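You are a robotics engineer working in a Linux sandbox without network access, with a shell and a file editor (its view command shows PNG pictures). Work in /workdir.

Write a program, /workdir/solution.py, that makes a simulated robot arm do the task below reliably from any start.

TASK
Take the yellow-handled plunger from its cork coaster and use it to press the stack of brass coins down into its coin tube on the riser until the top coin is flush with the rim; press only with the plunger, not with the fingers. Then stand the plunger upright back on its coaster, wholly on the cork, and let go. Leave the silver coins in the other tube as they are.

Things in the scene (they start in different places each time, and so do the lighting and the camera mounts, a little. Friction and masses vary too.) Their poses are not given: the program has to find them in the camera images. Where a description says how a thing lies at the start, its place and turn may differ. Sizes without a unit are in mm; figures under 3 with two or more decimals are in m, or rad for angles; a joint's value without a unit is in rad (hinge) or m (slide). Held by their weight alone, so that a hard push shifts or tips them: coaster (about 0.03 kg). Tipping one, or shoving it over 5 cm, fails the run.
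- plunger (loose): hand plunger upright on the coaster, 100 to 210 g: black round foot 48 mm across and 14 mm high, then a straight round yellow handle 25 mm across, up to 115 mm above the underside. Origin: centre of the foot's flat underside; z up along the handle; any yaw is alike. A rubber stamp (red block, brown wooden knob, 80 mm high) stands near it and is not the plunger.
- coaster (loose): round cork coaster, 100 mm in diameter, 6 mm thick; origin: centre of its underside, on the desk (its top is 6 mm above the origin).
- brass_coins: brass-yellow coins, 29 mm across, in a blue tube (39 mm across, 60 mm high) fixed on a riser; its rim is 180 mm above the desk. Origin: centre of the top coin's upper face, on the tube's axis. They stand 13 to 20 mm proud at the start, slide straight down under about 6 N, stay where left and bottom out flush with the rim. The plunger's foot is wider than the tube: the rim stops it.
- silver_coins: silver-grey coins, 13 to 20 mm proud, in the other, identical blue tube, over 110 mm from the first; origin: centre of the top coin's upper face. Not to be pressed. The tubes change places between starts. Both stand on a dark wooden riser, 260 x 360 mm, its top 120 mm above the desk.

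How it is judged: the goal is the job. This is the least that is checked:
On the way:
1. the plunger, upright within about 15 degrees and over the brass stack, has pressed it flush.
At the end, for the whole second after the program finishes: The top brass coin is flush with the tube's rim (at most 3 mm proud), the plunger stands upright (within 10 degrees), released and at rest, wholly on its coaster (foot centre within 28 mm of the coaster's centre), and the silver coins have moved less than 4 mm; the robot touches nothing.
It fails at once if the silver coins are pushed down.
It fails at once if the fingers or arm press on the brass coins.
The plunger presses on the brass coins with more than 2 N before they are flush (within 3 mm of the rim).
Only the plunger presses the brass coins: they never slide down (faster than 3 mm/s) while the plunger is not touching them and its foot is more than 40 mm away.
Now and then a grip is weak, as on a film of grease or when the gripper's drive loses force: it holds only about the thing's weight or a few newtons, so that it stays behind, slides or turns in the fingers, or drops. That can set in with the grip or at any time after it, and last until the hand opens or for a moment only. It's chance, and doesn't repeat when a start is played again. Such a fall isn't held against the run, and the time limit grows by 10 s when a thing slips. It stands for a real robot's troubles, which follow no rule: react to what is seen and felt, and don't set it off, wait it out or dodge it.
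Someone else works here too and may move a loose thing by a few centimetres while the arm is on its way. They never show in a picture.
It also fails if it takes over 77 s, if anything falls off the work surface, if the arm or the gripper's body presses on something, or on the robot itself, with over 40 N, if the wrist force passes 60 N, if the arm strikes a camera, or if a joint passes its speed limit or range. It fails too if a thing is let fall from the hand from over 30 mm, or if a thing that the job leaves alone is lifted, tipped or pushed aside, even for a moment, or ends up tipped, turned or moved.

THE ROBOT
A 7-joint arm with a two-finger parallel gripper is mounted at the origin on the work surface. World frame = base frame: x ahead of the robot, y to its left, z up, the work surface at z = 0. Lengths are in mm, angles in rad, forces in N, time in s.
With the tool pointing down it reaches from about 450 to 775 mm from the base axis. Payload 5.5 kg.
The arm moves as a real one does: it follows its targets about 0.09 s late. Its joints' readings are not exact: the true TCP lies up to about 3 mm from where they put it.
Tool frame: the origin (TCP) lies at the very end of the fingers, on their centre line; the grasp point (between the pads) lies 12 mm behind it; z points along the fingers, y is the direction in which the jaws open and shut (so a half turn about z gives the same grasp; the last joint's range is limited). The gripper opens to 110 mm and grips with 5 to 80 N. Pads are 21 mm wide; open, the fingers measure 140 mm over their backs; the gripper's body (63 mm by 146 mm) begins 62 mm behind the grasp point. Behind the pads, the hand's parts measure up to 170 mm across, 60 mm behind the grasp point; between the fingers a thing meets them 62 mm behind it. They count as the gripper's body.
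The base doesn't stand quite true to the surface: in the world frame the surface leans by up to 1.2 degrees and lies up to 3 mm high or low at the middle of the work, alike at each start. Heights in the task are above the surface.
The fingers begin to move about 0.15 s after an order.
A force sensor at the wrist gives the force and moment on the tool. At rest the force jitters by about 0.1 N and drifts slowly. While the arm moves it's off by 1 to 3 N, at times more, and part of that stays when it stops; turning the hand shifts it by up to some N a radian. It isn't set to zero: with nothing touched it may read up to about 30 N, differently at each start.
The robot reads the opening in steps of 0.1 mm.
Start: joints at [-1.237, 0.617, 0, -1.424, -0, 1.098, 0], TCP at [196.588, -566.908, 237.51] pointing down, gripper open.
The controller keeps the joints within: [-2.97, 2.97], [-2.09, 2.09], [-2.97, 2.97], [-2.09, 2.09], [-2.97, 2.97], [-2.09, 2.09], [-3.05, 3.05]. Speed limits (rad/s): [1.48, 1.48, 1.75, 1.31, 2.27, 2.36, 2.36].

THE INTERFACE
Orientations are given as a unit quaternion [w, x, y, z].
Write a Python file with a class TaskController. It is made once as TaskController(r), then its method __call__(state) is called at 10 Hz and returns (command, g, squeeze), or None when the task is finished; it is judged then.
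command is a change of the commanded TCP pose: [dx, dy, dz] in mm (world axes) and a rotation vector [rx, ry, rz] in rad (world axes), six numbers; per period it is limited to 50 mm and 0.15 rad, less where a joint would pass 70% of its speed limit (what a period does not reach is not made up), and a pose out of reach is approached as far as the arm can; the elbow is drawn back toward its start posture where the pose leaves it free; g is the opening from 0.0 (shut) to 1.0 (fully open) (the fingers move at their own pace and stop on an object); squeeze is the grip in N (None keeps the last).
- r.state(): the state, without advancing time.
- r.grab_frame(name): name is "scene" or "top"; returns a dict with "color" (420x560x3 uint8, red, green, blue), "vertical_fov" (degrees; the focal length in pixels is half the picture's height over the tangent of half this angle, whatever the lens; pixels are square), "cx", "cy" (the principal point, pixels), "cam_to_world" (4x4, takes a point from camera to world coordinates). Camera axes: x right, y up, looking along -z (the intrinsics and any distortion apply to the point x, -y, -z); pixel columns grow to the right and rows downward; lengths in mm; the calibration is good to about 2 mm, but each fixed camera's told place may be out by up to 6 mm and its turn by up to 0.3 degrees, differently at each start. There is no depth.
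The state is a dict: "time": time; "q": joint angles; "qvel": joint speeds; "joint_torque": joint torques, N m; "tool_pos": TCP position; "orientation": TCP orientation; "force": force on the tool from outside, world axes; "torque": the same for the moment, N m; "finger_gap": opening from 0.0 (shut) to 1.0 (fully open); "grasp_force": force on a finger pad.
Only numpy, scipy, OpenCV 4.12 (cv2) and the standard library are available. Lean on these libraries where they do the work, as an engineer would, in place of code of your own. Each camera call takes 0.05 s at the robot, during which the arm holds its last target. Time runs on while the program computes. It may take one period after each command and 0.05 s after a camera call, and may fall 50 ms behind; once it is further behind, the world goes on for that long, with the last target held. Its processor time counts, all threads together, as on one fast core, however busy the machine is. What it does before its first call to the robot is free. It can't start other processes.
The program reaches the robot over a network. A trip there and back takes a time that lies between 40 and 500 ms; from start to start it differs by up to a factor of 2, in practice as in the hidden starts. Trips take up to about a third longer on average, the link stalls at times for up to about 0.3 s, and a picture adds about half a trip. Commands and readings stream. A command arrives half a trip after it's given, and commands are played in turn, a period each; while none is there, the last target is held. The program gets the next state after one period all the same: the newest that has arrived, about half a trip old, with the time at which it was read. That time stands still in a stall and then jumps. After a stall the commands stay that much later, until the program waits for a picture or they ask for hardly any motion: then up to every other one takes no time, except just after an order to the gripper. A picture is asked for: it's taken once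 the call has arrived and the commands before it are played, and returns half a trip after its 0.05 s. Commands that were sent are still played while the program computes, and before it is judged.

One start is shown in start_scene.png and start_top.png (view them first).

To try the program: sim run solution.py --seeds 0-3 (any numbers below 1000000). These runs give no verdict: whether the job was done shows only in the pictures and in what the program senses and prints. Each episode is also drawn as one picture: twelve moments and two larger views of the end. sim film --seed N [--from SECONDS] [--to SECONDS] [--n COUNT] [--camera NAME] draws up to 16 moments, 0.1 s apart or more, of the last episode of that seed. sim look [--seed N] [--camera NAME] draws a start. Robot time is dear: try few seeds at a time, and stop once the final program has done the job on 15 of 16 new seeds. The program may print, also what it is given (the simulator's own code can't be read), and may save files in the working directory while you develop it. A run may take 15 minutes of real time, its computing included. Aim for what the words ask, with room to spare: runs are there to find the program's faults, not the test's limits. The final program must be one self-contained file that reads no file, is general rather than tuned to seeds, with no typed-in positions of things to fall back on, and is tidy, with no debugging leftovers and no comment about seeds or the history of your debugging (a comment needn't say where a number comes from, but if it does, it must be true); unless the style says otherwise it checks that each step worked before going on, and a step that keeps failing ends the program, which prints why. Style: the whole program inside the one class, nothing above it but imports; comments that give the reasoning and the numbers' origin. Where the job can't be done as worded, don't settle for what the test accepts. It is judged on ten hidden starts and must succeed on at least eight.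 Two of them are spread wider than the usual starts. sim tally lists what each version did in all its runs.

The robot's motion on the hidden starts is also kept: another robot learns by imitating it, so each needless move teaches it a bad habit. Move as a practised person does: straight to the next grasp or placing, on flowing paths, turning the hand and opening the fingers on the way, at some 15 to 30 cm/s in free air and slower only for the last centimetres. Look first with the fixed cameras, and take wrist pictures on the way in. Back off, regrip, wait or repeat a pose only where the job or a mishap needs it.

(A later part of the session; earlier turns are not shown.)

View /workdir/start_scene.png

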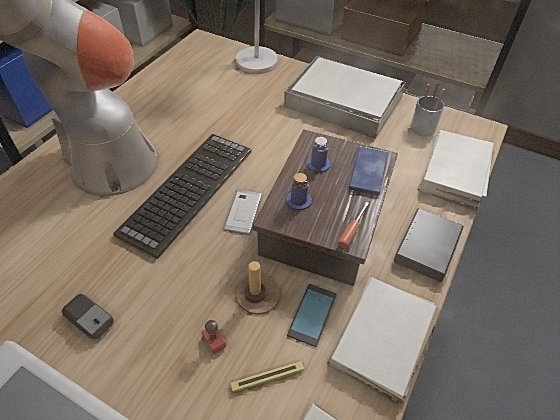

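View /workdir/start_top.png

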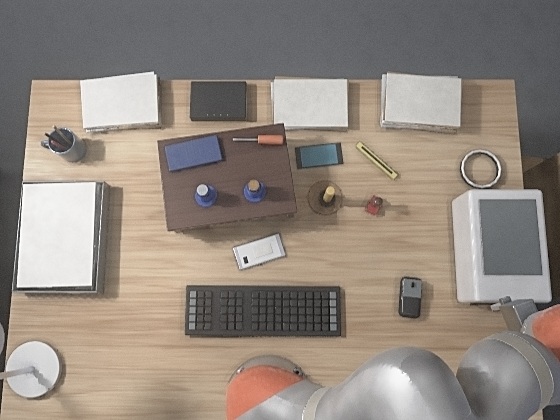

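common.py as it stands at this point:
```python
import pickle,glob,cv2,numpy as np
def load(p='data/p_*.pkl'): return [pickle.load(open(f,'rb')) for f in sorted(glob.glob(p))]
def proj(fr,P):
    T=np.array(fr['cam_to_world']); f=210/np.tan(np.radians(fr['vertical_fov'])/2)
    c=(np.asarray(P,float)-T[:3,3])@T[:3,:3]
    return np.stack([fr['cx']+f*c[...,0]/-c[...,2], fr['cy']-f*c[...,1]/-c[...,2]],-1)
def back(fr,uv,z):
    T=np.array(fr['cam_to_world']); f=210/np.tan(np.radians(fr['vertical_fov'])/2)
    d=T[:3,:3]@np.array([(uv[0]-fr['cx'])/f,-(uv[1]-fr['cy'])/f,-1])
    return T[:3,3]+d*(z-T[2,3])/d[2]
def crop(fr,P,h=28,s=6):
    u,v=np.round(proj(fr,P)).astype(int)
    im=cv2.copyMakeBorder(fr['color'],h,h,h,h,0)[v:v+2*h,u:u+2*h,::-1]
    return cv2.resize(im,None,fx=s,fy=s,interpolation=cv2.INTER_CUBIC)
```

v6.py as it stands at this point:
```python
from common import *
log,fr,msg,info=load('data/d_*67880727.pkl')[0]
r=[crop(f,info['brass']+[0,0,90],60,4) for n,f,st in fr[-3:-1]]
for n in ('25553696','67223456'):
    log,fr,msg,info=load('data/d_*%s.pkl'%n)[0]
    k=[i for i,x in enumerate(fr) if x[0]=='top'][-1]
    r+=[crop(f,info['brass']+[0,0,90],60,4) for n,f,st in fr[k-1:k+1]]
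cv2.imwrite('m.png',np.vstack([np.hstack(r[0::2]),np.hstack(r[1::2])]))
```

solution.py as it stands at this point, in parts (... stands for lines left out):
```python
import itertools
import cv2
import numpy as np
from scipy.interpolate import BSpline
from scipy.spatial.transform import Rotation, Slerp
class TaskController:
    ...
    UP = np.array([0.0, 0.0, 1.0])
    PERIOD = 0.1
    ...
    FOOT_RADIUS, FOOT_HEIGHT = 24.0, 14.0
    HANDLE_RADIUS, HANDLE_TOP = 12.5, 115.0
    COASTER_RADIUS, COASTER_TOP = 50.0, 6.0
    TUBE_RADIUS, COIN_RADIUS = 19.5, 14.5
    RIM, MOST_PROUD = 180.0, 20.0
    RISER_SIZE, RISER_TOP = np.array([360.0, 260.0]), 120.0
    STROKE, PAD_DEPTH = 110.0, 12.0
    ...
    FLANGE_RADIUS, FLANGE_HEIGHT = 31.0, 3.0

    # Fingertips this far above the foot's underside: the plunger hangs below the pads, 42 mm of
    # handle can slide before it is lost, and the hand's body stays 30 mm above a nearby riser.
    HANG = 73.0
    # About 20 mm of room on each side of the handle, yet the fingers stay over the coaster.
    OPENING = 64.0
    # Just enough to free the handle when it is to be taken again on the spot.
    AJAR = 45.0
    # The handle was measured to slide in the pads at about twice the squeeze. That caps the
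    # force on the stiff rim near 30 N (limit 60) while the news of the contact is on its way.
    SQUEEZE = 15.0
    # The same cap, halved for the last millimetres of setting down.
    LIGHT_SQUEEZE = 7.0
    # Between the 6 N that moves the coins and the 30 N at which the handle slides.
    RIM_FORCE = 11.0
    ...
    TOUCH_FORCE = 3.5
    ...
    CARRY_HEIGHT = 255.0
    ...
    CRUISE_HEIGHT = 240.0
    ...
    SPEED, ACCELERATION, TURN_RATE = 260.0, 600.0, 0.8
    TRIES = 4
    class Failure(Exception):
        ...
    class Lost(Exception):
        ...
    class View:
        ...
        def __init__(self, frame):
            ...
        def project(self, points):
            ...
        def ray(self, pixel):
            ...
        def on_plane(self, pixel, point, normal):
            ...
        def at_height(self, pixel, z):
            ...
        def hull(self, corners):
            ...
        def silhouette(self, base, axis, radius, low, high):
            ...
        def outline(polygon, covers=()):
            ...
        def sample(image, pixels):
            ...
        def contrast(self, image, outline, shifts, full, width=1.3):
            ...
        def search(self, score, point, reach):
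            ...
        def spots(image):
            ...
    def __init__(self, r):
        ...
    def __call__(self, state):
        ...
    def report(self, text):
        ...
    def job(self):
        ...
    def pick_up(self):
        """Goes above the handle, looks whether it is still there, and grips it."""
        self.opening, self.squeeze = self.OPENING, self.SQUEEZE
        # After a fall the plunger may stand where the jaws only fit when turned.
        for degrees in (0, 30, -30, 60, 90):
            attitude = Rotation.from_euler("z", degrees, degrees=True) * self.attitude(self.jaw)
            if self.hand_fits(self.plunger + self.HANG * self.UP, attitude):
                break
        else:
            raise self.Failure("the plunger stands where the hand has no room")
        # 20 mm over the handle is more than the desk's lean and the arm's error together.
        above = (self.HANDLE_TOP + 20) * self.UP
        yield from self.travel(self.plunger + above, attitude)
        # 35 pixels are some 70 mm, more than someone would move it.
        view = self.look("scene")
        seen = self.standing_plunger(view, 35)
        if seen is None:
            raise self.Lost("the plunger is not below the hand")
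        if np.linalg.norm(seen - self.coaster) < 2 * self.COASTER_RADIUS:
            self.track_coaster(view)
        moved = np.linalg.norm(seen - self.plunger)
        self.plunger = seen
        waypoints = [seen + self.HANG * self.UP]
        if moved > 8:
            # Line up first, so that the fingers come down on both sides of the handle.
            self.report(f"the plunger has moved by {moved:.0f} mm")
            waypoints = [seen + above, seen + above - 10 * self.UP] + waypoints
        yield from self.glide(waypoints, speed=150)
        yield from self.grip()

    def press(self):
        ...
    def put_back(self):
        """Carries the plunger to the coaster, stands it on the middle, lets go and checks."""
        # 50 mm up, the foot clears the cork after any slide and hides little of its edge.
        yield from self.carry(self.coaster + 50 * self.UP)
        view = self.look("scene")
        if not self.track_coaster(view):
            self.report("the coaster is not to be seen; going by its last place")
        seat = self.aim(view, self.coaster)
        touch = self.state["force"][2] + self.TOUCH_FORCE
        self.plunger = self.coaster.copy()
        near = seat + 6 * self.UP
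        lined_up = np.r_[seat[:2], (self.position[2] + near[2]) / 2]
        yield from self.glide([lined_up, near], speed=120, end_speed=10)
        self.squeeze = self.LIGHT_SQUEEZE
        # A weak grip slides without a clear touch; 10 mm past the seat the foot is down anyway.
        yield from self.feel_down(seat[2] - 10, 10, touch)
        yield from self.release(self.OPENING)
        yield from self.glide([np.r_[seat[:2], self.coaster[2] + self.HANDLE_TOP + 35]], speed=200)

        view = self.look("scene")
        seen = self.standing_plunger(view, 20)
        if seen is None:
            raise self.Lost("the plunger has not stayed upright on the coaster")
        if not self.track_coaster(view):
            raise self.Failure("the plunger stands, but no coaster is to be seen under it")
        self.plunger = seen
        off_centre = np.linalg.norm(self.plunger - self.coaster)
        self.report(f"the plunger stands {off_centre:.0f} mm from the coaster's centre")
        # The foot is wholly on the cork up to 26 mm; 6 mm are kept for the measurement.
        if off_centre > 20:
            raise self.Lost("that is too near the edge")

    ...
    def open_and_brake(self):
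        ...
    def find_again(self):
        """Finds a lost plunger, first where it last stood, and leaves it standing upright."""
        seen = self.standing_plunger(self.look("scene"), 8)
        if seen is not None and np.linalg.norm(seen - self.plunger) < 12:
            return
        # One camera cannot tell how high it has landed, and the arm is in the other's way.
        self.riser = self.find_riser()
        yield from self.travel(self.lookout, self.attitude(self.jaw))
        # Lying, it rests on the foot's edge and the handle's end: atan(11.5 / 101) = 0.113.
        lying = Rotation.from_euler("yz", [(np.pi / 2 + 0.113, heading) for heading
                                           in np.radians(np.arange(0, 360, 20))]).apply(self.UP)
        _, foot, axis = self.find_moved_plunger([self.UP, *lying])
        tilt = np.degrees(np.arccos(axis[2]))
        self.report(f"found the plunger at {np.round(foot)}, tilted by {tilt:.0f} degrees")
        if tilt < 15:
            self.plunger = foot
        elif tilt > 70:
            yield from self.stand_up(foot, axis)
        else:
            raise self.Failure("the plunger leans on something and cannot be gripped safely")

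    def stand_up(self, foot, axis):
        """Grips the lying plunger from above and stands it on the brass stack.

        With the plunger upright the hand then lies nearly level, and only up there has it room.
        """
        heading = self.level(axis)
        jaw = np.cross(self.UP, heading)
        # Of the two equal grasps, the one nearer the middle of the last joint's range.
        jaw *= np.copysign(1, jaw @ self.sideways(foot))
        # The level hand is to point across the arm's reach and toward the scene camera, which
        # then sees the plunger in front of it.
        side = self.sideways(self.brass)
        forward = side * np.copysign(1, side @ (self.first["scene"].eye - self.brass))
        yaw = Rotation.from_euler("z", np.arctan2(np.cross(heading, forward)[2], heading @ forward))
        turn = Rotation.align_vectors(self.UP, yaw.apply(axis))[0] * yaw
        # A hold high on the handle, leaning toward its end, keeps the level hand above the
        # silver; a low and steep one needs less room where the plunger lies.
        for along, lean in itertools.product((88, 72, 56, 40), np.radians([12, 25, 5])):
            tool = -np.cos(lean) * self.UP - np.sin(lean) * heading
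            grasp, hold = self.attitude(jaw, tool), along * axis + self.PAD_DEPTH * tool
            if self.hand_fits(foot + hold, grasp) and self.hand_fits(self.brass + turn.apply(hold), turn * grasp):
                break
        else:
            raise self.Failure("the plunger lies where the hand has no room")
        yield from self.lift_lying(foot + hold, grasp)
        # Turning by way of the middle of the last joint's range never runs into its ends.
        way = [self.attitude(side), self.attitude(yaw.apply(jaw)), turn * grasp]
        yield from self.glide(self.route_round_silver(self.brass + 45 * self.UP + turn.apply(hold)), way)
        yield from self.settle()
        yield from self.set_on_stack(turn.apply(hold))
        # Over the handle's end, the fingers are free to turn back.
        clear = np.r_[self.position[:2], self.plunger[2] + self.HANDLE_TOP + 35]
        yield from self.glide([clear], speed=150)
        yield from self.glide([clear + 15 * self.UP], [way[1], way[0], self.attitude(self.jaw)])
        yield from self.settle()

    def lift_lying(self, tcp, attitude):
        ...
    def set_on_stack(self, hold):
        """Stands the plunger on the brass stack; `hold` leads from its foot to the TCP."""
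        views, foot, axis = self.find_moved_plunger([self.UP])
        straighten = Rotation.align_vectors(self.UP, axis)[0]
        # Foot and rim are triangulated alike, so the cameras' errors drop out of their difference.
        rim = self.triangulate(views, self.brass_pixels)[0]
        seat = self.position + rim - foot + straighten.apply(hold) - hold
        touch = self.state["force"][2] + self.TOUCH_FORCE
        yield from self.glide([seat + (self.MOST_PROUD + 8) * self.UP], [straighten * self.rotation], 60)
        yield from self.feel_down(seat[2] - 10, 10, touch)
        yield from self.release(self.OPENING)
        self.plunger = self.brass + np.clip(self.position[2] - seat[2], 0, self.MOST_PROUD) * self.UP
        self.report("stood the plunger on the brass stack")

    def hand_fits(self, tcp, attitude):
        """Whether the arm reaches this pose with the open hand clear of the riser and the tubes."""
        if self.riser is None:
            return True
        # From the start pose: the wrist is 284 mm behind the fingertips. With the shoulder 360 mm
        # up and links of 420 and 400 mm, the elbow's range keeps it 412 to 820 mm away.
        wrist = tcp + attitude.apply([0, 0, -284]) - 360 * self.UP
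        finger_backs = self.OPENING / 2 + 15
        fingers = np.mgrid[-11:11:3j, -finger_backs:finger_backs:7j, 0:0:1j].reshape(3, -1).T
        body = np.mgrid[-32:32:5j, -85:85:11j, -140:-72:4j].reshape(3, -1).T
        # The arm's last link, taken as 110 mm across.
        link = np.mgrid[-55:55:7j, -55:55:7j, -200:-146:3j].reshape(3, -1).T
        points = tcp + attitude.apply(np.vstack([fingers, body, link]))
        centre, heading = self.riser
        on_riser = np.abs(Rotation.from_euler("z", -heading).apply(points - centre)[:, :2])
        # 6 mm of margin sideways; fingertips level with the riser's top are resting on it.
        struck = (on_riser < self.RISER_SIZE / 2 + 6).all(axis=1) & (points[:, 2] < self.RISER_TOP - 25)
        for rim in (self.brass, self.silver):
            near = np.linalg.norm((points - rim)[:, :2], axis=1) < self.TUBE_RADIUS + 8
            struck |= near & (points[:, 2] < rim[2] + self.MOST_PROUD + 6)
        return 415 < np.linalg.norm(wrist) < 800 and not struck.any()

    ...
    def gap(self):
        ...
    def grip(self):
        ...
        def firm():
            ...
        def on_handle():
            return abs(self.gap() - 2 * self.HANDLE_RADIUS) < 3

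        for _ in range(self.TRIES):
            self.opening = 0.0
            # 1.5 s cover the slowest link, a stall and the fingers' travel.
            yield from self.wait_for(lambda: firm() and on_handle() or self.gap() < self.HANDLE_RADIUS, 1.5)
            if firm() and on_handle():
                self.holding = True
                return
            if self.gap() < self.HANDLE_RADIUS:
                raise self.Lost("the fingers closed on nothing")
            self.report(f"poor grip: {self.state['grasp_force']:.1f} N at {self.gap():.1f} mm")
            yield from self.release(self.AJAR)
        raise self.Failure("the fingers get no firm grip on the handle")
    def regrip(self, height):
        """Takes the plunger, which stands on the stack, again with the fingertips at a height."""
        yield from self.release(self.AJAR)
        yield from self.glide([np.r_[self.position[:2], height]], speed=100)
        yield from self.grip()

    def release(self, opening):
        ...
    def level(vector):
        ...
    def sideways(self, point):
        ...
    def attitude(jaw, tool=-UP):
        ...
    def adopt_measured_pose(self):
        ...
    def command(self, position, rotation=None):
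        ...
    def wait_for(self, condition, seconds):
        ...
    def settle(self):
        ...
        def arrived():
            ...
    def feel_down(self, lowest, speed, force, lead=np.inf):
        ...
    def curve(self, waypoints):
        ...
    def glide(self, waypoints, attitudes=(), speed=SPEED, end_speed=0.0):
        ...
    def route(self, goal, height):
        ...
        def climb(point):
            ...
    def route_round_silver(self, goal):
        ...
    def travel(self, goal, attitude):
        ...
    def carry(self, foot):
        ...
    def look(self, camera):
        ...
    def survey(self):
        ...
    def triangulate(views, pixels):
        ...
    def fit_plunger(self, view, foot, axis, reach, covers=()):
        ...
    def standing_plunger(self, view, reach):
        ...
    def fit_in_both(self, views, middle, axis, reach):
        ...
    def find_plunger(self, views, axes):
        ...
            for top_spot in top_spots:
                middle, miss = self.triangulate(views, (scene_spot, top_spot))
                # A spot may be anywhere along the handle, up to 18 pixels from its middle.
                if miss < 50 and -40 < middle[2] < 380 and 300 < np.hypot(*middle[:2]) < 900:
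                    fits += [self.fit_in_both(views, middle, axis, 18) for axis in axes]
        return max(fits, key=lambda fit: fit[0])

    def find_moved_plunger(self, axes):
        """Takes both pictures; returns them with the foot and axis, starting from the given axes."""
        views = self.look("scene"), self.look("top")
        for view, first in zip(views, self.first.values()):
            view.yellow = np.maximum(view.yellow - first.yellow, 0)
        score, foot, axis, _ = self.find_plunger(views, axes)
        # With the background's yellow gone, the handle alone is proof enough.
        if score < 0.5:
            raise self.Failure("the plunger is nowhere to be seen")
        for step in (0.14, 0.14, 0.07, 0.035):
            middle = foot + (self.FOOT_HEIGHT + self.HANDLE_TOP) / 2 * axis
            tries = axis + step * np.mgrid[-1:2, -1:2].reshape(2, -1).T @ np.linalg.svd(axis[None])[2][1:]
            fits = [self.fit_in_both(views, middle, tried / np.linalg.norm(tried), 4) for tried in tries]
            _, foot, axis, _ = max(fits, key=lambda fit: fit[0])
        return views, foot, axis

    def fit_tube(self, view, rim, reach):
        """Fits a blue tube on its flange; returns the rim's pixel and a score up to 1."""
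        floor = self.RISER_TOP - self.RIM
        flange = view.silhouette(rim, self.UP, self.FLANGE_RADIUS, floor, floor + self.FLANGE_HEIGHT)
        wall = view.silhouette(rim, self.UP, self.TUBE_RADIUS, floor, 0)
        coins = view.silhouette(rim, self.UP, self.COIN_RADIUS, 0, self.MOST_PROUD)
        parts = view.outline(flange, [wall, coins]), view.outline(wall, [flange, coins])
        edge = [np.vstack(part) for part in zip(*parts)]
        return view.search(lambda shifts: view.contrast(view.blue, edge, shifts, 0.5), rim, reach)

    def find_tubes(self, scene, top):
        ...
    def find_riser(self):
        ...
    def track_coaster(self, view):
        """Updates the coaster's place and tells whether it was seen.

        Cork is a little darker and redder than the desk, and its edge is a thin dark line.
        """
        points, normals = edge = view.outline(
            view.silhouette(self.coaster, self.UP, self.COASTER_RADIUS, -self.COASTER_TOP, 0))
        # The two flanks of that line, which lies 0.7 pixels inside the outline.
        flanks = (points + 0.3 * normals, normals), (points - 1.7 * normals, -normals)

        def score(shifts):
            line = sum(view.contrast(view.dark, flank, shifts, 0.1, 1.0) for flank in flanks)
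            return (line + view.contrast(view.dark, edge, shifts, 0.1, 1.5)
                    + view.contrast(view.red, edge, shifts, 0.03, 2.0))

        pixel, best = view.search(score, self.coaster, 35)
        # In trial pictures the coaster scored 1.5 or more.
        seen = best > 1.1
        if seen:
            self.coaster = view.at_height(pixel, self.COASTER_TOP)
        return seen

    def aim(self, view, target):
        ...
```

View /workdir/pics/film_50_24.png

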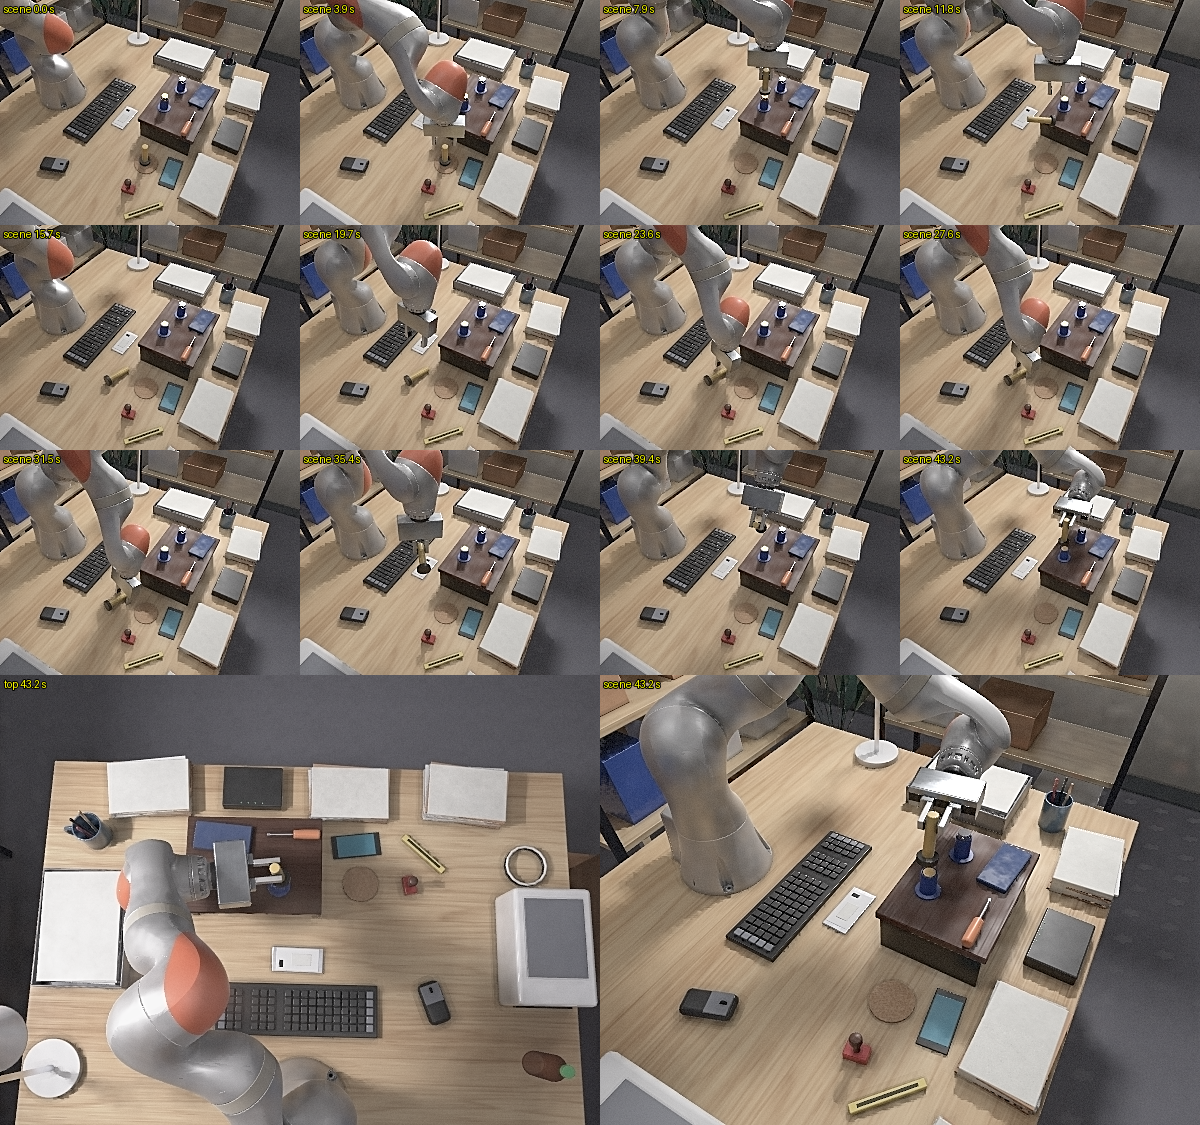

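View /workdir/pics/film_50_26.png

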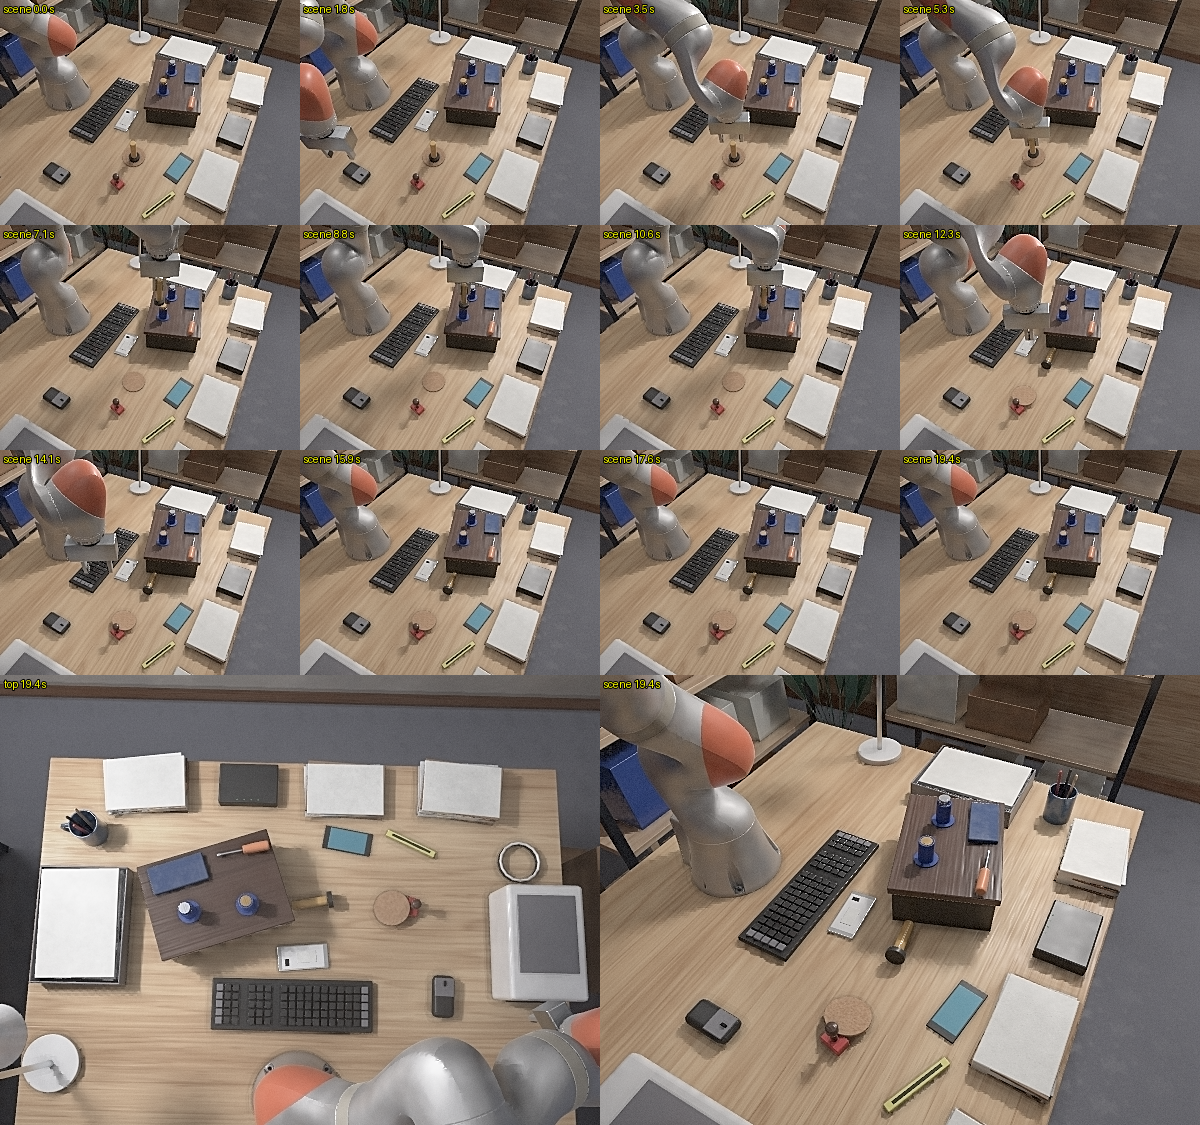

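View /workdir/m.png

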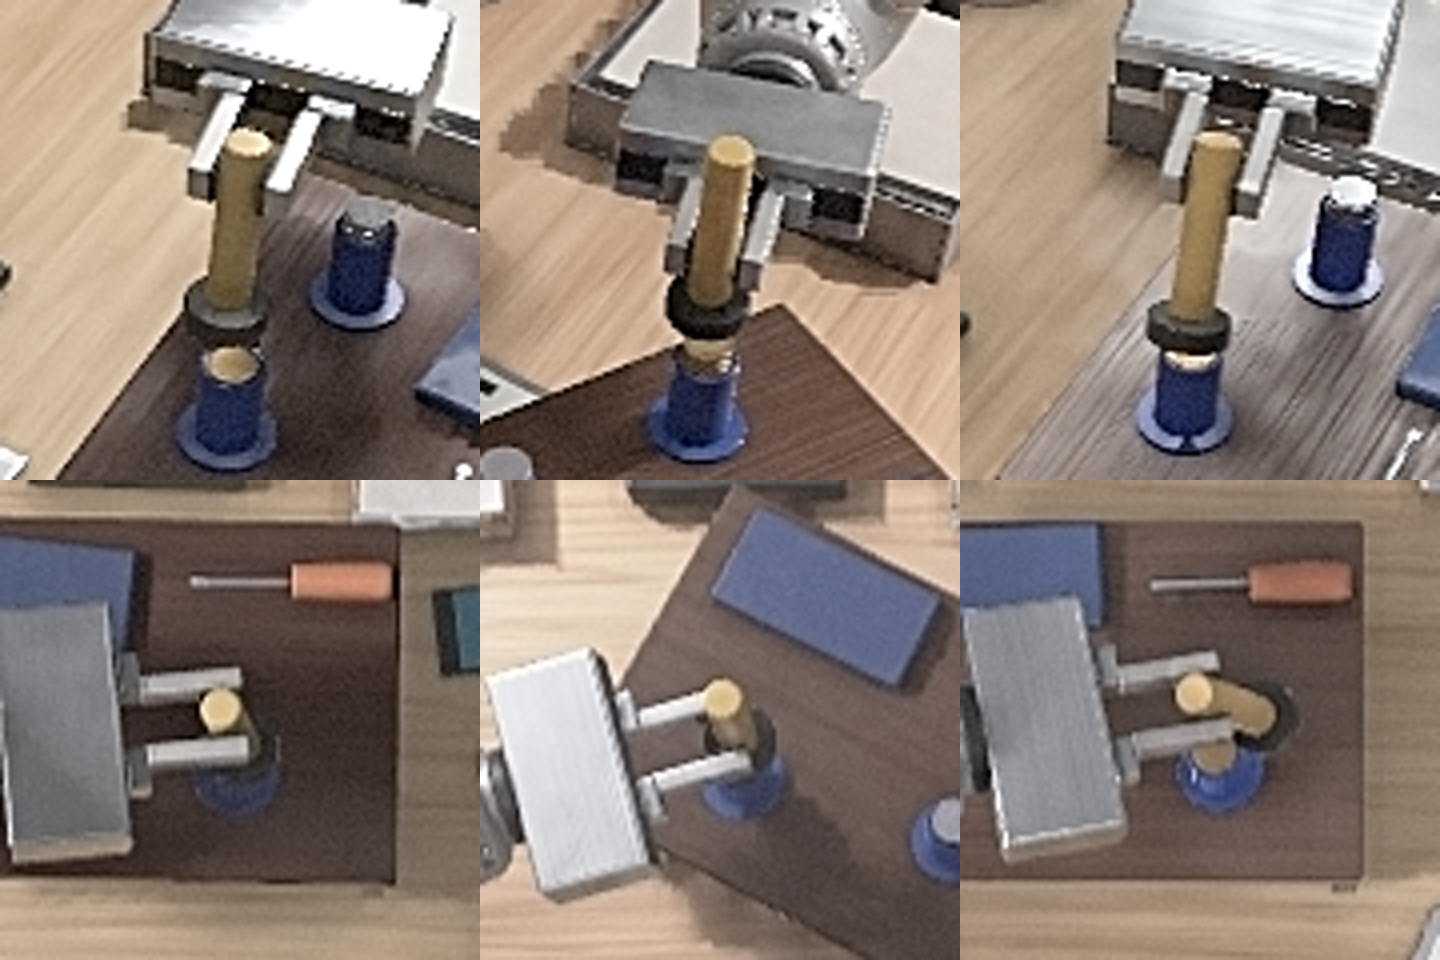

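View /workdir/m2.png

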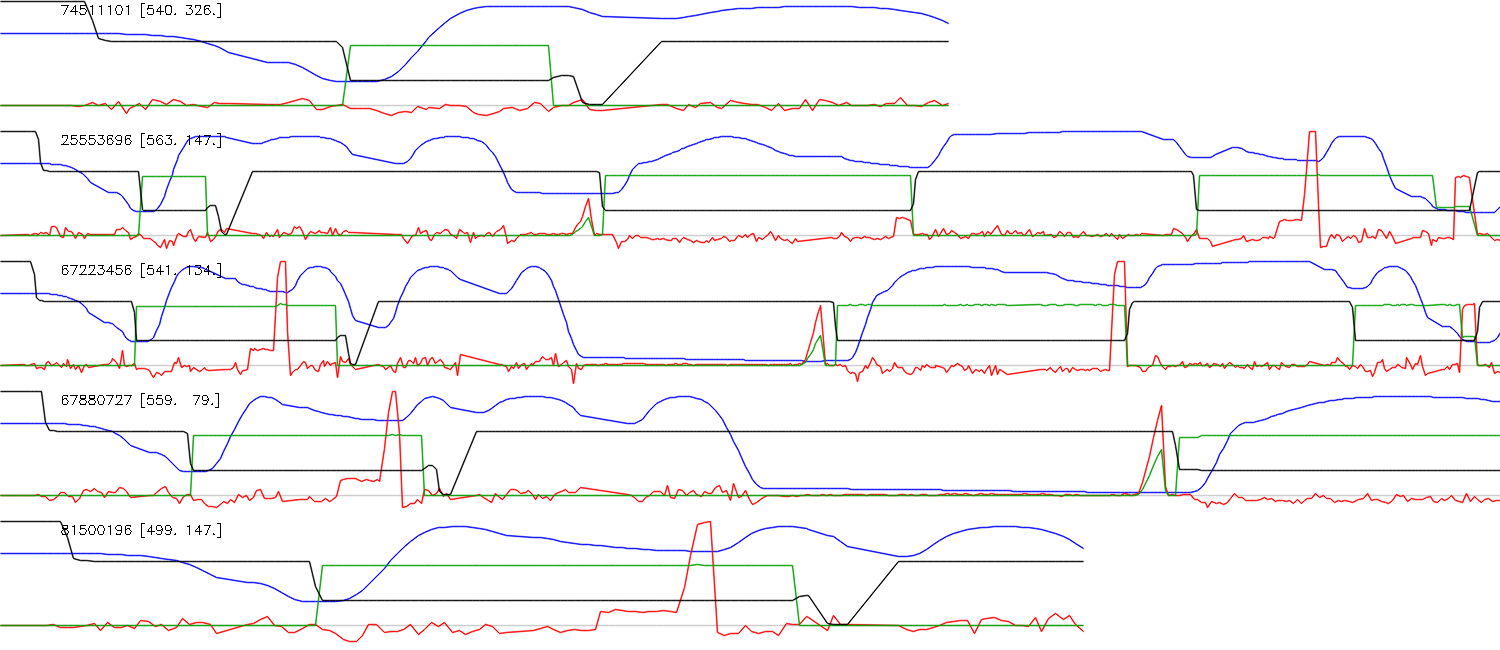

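```bash
cd /workdir; sim film --seed 26 --from 10.6 --to 12.4 --n 16 --camera scene; python3 - <<'E'
s=open('solution.py').read()
def rep(a,b):
    global s
    assert s.count(a)==1,a
    s=s.replace(a,b)
def between(a,b,new):
    global s
    i=s.index(a); j=s.index(b,i); s=s[:i]+new+s[j:]
between("    def find_moved_plunger(","    def fit_tube(",'''    def look_for_changes(self):
        """Both pictures, without the yellow of the things that have been there from the start."""
        views = self.look("scene"), self.look("top")
        for view, first in zip(views, self.first.values()):
            view.yellow = np.maximum(view.yellow - first.yellow, 0)
        return views

    def refine_plunger(self, views, foot, axis):
        """Foot and axis from a rough guess, by tilting the axis in ever smaller steps."""
        for step, reach in ((0.14, 10), (0.14, 4), (0.07, 4), (0.035, 4)):
            middle = foot + (self.FOOT_HEIGHT + self.HANDLE_TOP) / 2 * axis
            tilts = step * np.mgrid[-1:2, -1:2].reshape(2, -1).T @ np.linalg.svd(axis[None])[2][1:]
            fits = [self.fit_in_both(views, middle, tried / np.linalg.norm(tried), reach)
                    for tried in axis + tilts]
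            score, foot, axis, _ = max(fits, key=lambda fit: fit[0])
        # With the background's yellow gone, the handle alone is proof enough.
        if score < 0.5:
            raise self.Failure("the plunger is not clearly to be seen")
        return foot, axis

''')
rep("""        _, foot, axis = self.find_moved_plunger([self.UP, *lying])
""","""        views = self.look_for_changes()
        score, foot, axis, _ = self.find_plunger(views, [self.UP, *lying])
        if score == 0:
            raise self.Failure("the plunger is nowhere to be seen")
        foot, axis = self.refine_plunger(views, foot, axis)
""")
rep("""        views, foot, axis = self.find_moved_plunger([self.UP])
""","""        views = self.look_for_changes()
        foot, axis = self.refine_plunger(views, self.position - hold, self.UP)
""")
between("        finger_backs =","        for rim in (self.brass",'''        backs = self.OPENING / 2 + 15
        fingers = np.mgrid[-11:11:3j, -backs:backs:7j, 0:0:1j]
        body = np.mgrid[-32:32:5j, -85:85:11j, -140:-72:4j]
        # The last link and the wrist are taken as 110 and 140 mm across.
        link = np.mgrid[-55:55:7j, -55:55:7j, -200:-146:3j]
        joint = np.mgrid[-70:70:7j, -70:70:7j, -340:-220:5j]
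        local = np.vstack([part.reshape(3, -1).T for part in (fingers, body, link, joint)])
        points = tcp + attitude.apply(local)
        centre, heading = self.riser
        on_riser = np.abs(Rotation.from_euler("z", -heading).apply(points - centre)[:, :2])
        # Fingertips about level with the riser's top are meant to touch it; the rest stays above.
        lowest = self.RISER_TOP + np.where(local[:, 2] == 0, -25, 15)
        struck = (on_riser < self.RISER_SIZE / 2 + 5).all(axis=1) & (points[:, 2] < lowest)
''')
rep("np.radians([12, 25, 5])","np.radians([12, 25, 0])")
rep("""        yield from self.release(self.OPENING)
        yield from self.glide([np.r_[seat""","""        yield from self.release(self.AJAR)
        yield from self.glide([np.r_[seat""")
rep("""    # Just enough to free the handle when it is to be taken again on the spot.
    AJAR = 45.0""","""    # Enough to free a handle that the jaws have centred; a moved coaster may be near the stamp.
    AJAR = 48.0""")
rep("""        # 35 pixels are some 70 mm, more than someone would move it.
""","")
rep("self.standing_plunger(view, 35)","self.standing_plunger(view, self.MOVE_REACH)")
rep("view.search(score, self.coaster, 35)","view.search(score, self.coaster, self.MOVE_REACH)")
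rep("    TRIES = 4\n","""    # How far to look, in pixels, for a thing that someone may have moved: about 90 mm.
    MOVE_REACH = 45
    TRIES = 4
""")
open('solution.py','w').write(s)
E
cat > t7.py <<'E'
from common import load
from solution import *
np.set_printoptions(precision=2,suppress=True)
def mk(n):
    log,fr,msg,info=load('data/d_*%s.pkl'%n)[0]; q=list(fr)
    class R:
        def grab_frame(s,n): return q.pop(0)[1]
        def state(s): return log[0]
    c=TaskController(R()); c(log[0]); return c,q,fr
for n,al in(('67880727',88),('25553696',45),('67223456',88),('51162120',88)):
    c,q,fr=mk(n); k=[i for i,x in enumerate(fr) if x[0]=='top'][-1]; q[:]=fr[k-1:]
    V=c.look_for_changes(); f,a=c.refine_plunger(V,c.brass+45*c.UP,c.UP)
    print(f-c.triangulate(V,c.brass_pixels)[0],a,c.fit_in_both(V,f+64.5*a,a,1)[0], fr[k][2]['tool_pos']-f)
for n in('74511101','81500196','67880727','25553696','67223456'):
    c,q,fr=mk(n); k=[i for i,x in enumerate(fr) if x[0]=='top'][1]; q[:]=fr[k-1:]
    V=c.look_for_changes(); c.riser=c.find_riser()
    lying = Rotation.from_euler("yz", [(np.pi / 2 + 0.113, heading) for heading in np.radians(np.arange(0, 360, 20))]).apply(c.UP)
    s,f,a,_=c.find_plunger(V,[c.UP,*lying]); f,a=c.refine_plunger(V,f,a); p0=c.coaster.copy()
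    print(s,f,a,c.track_coaster(V[0]),c.coaster-p0)
    try: next(c.stand_up(f,a)); print('ok')
    except c.Failure as e: print(e)
E
python3 t7.py | grep -v brass
```

View /workdir/pics/part_2_26.png

```text
picture: /workdir/pics/part_2_26.png
[-3.29 -3.68 37.9 ] [0.01 0.05 1.  ] 1.3775105476379395 [ 5.77 -9.22 95.64]
[-1.04 -9.04 43.97] [0.03 0.   1.  ] 1.809374213218689 [ 6.83 -5.06 45.65]
[ 14.38 -32.83  45.88] [-0.11  0.33  0.94] 1.9212906956672668 [-9.72 18.53 88.55]
[ 4.45 -5.3  48.81] [-0.03  0.12  0.99] 1.8525919914245605 [-0.16 -7.57 85.14]
1.732768952846527 [359.36 224.1   18.26] [ 0.94  0.27 -0.18] True [ 4.3  -3.03  0.  ]
ok
1.6321902871131897 [534.45 -81.1   21.29] [-0.16  0.97 -0.18] True [  -6.39 -104.24    0.  ]
the plunger lies where the hand has no room
1.4555022716522217 [ 437.6  -212.59   27.14] [ 0.37  0.92 -0.14] True [ 9.2  -4.53  0.  ]
ok
1.2056041955947876 [592.78  20.96 138.95] [ 0.34  0.93 -0.13] True [-1.28 -3.31  0.  ]
ok
1.7002924680709839 [ 578.88 -311.22   21.52] [-0.67 -0.74 -0.04] True [  6.63 -11.57   0.  ]
ok
```

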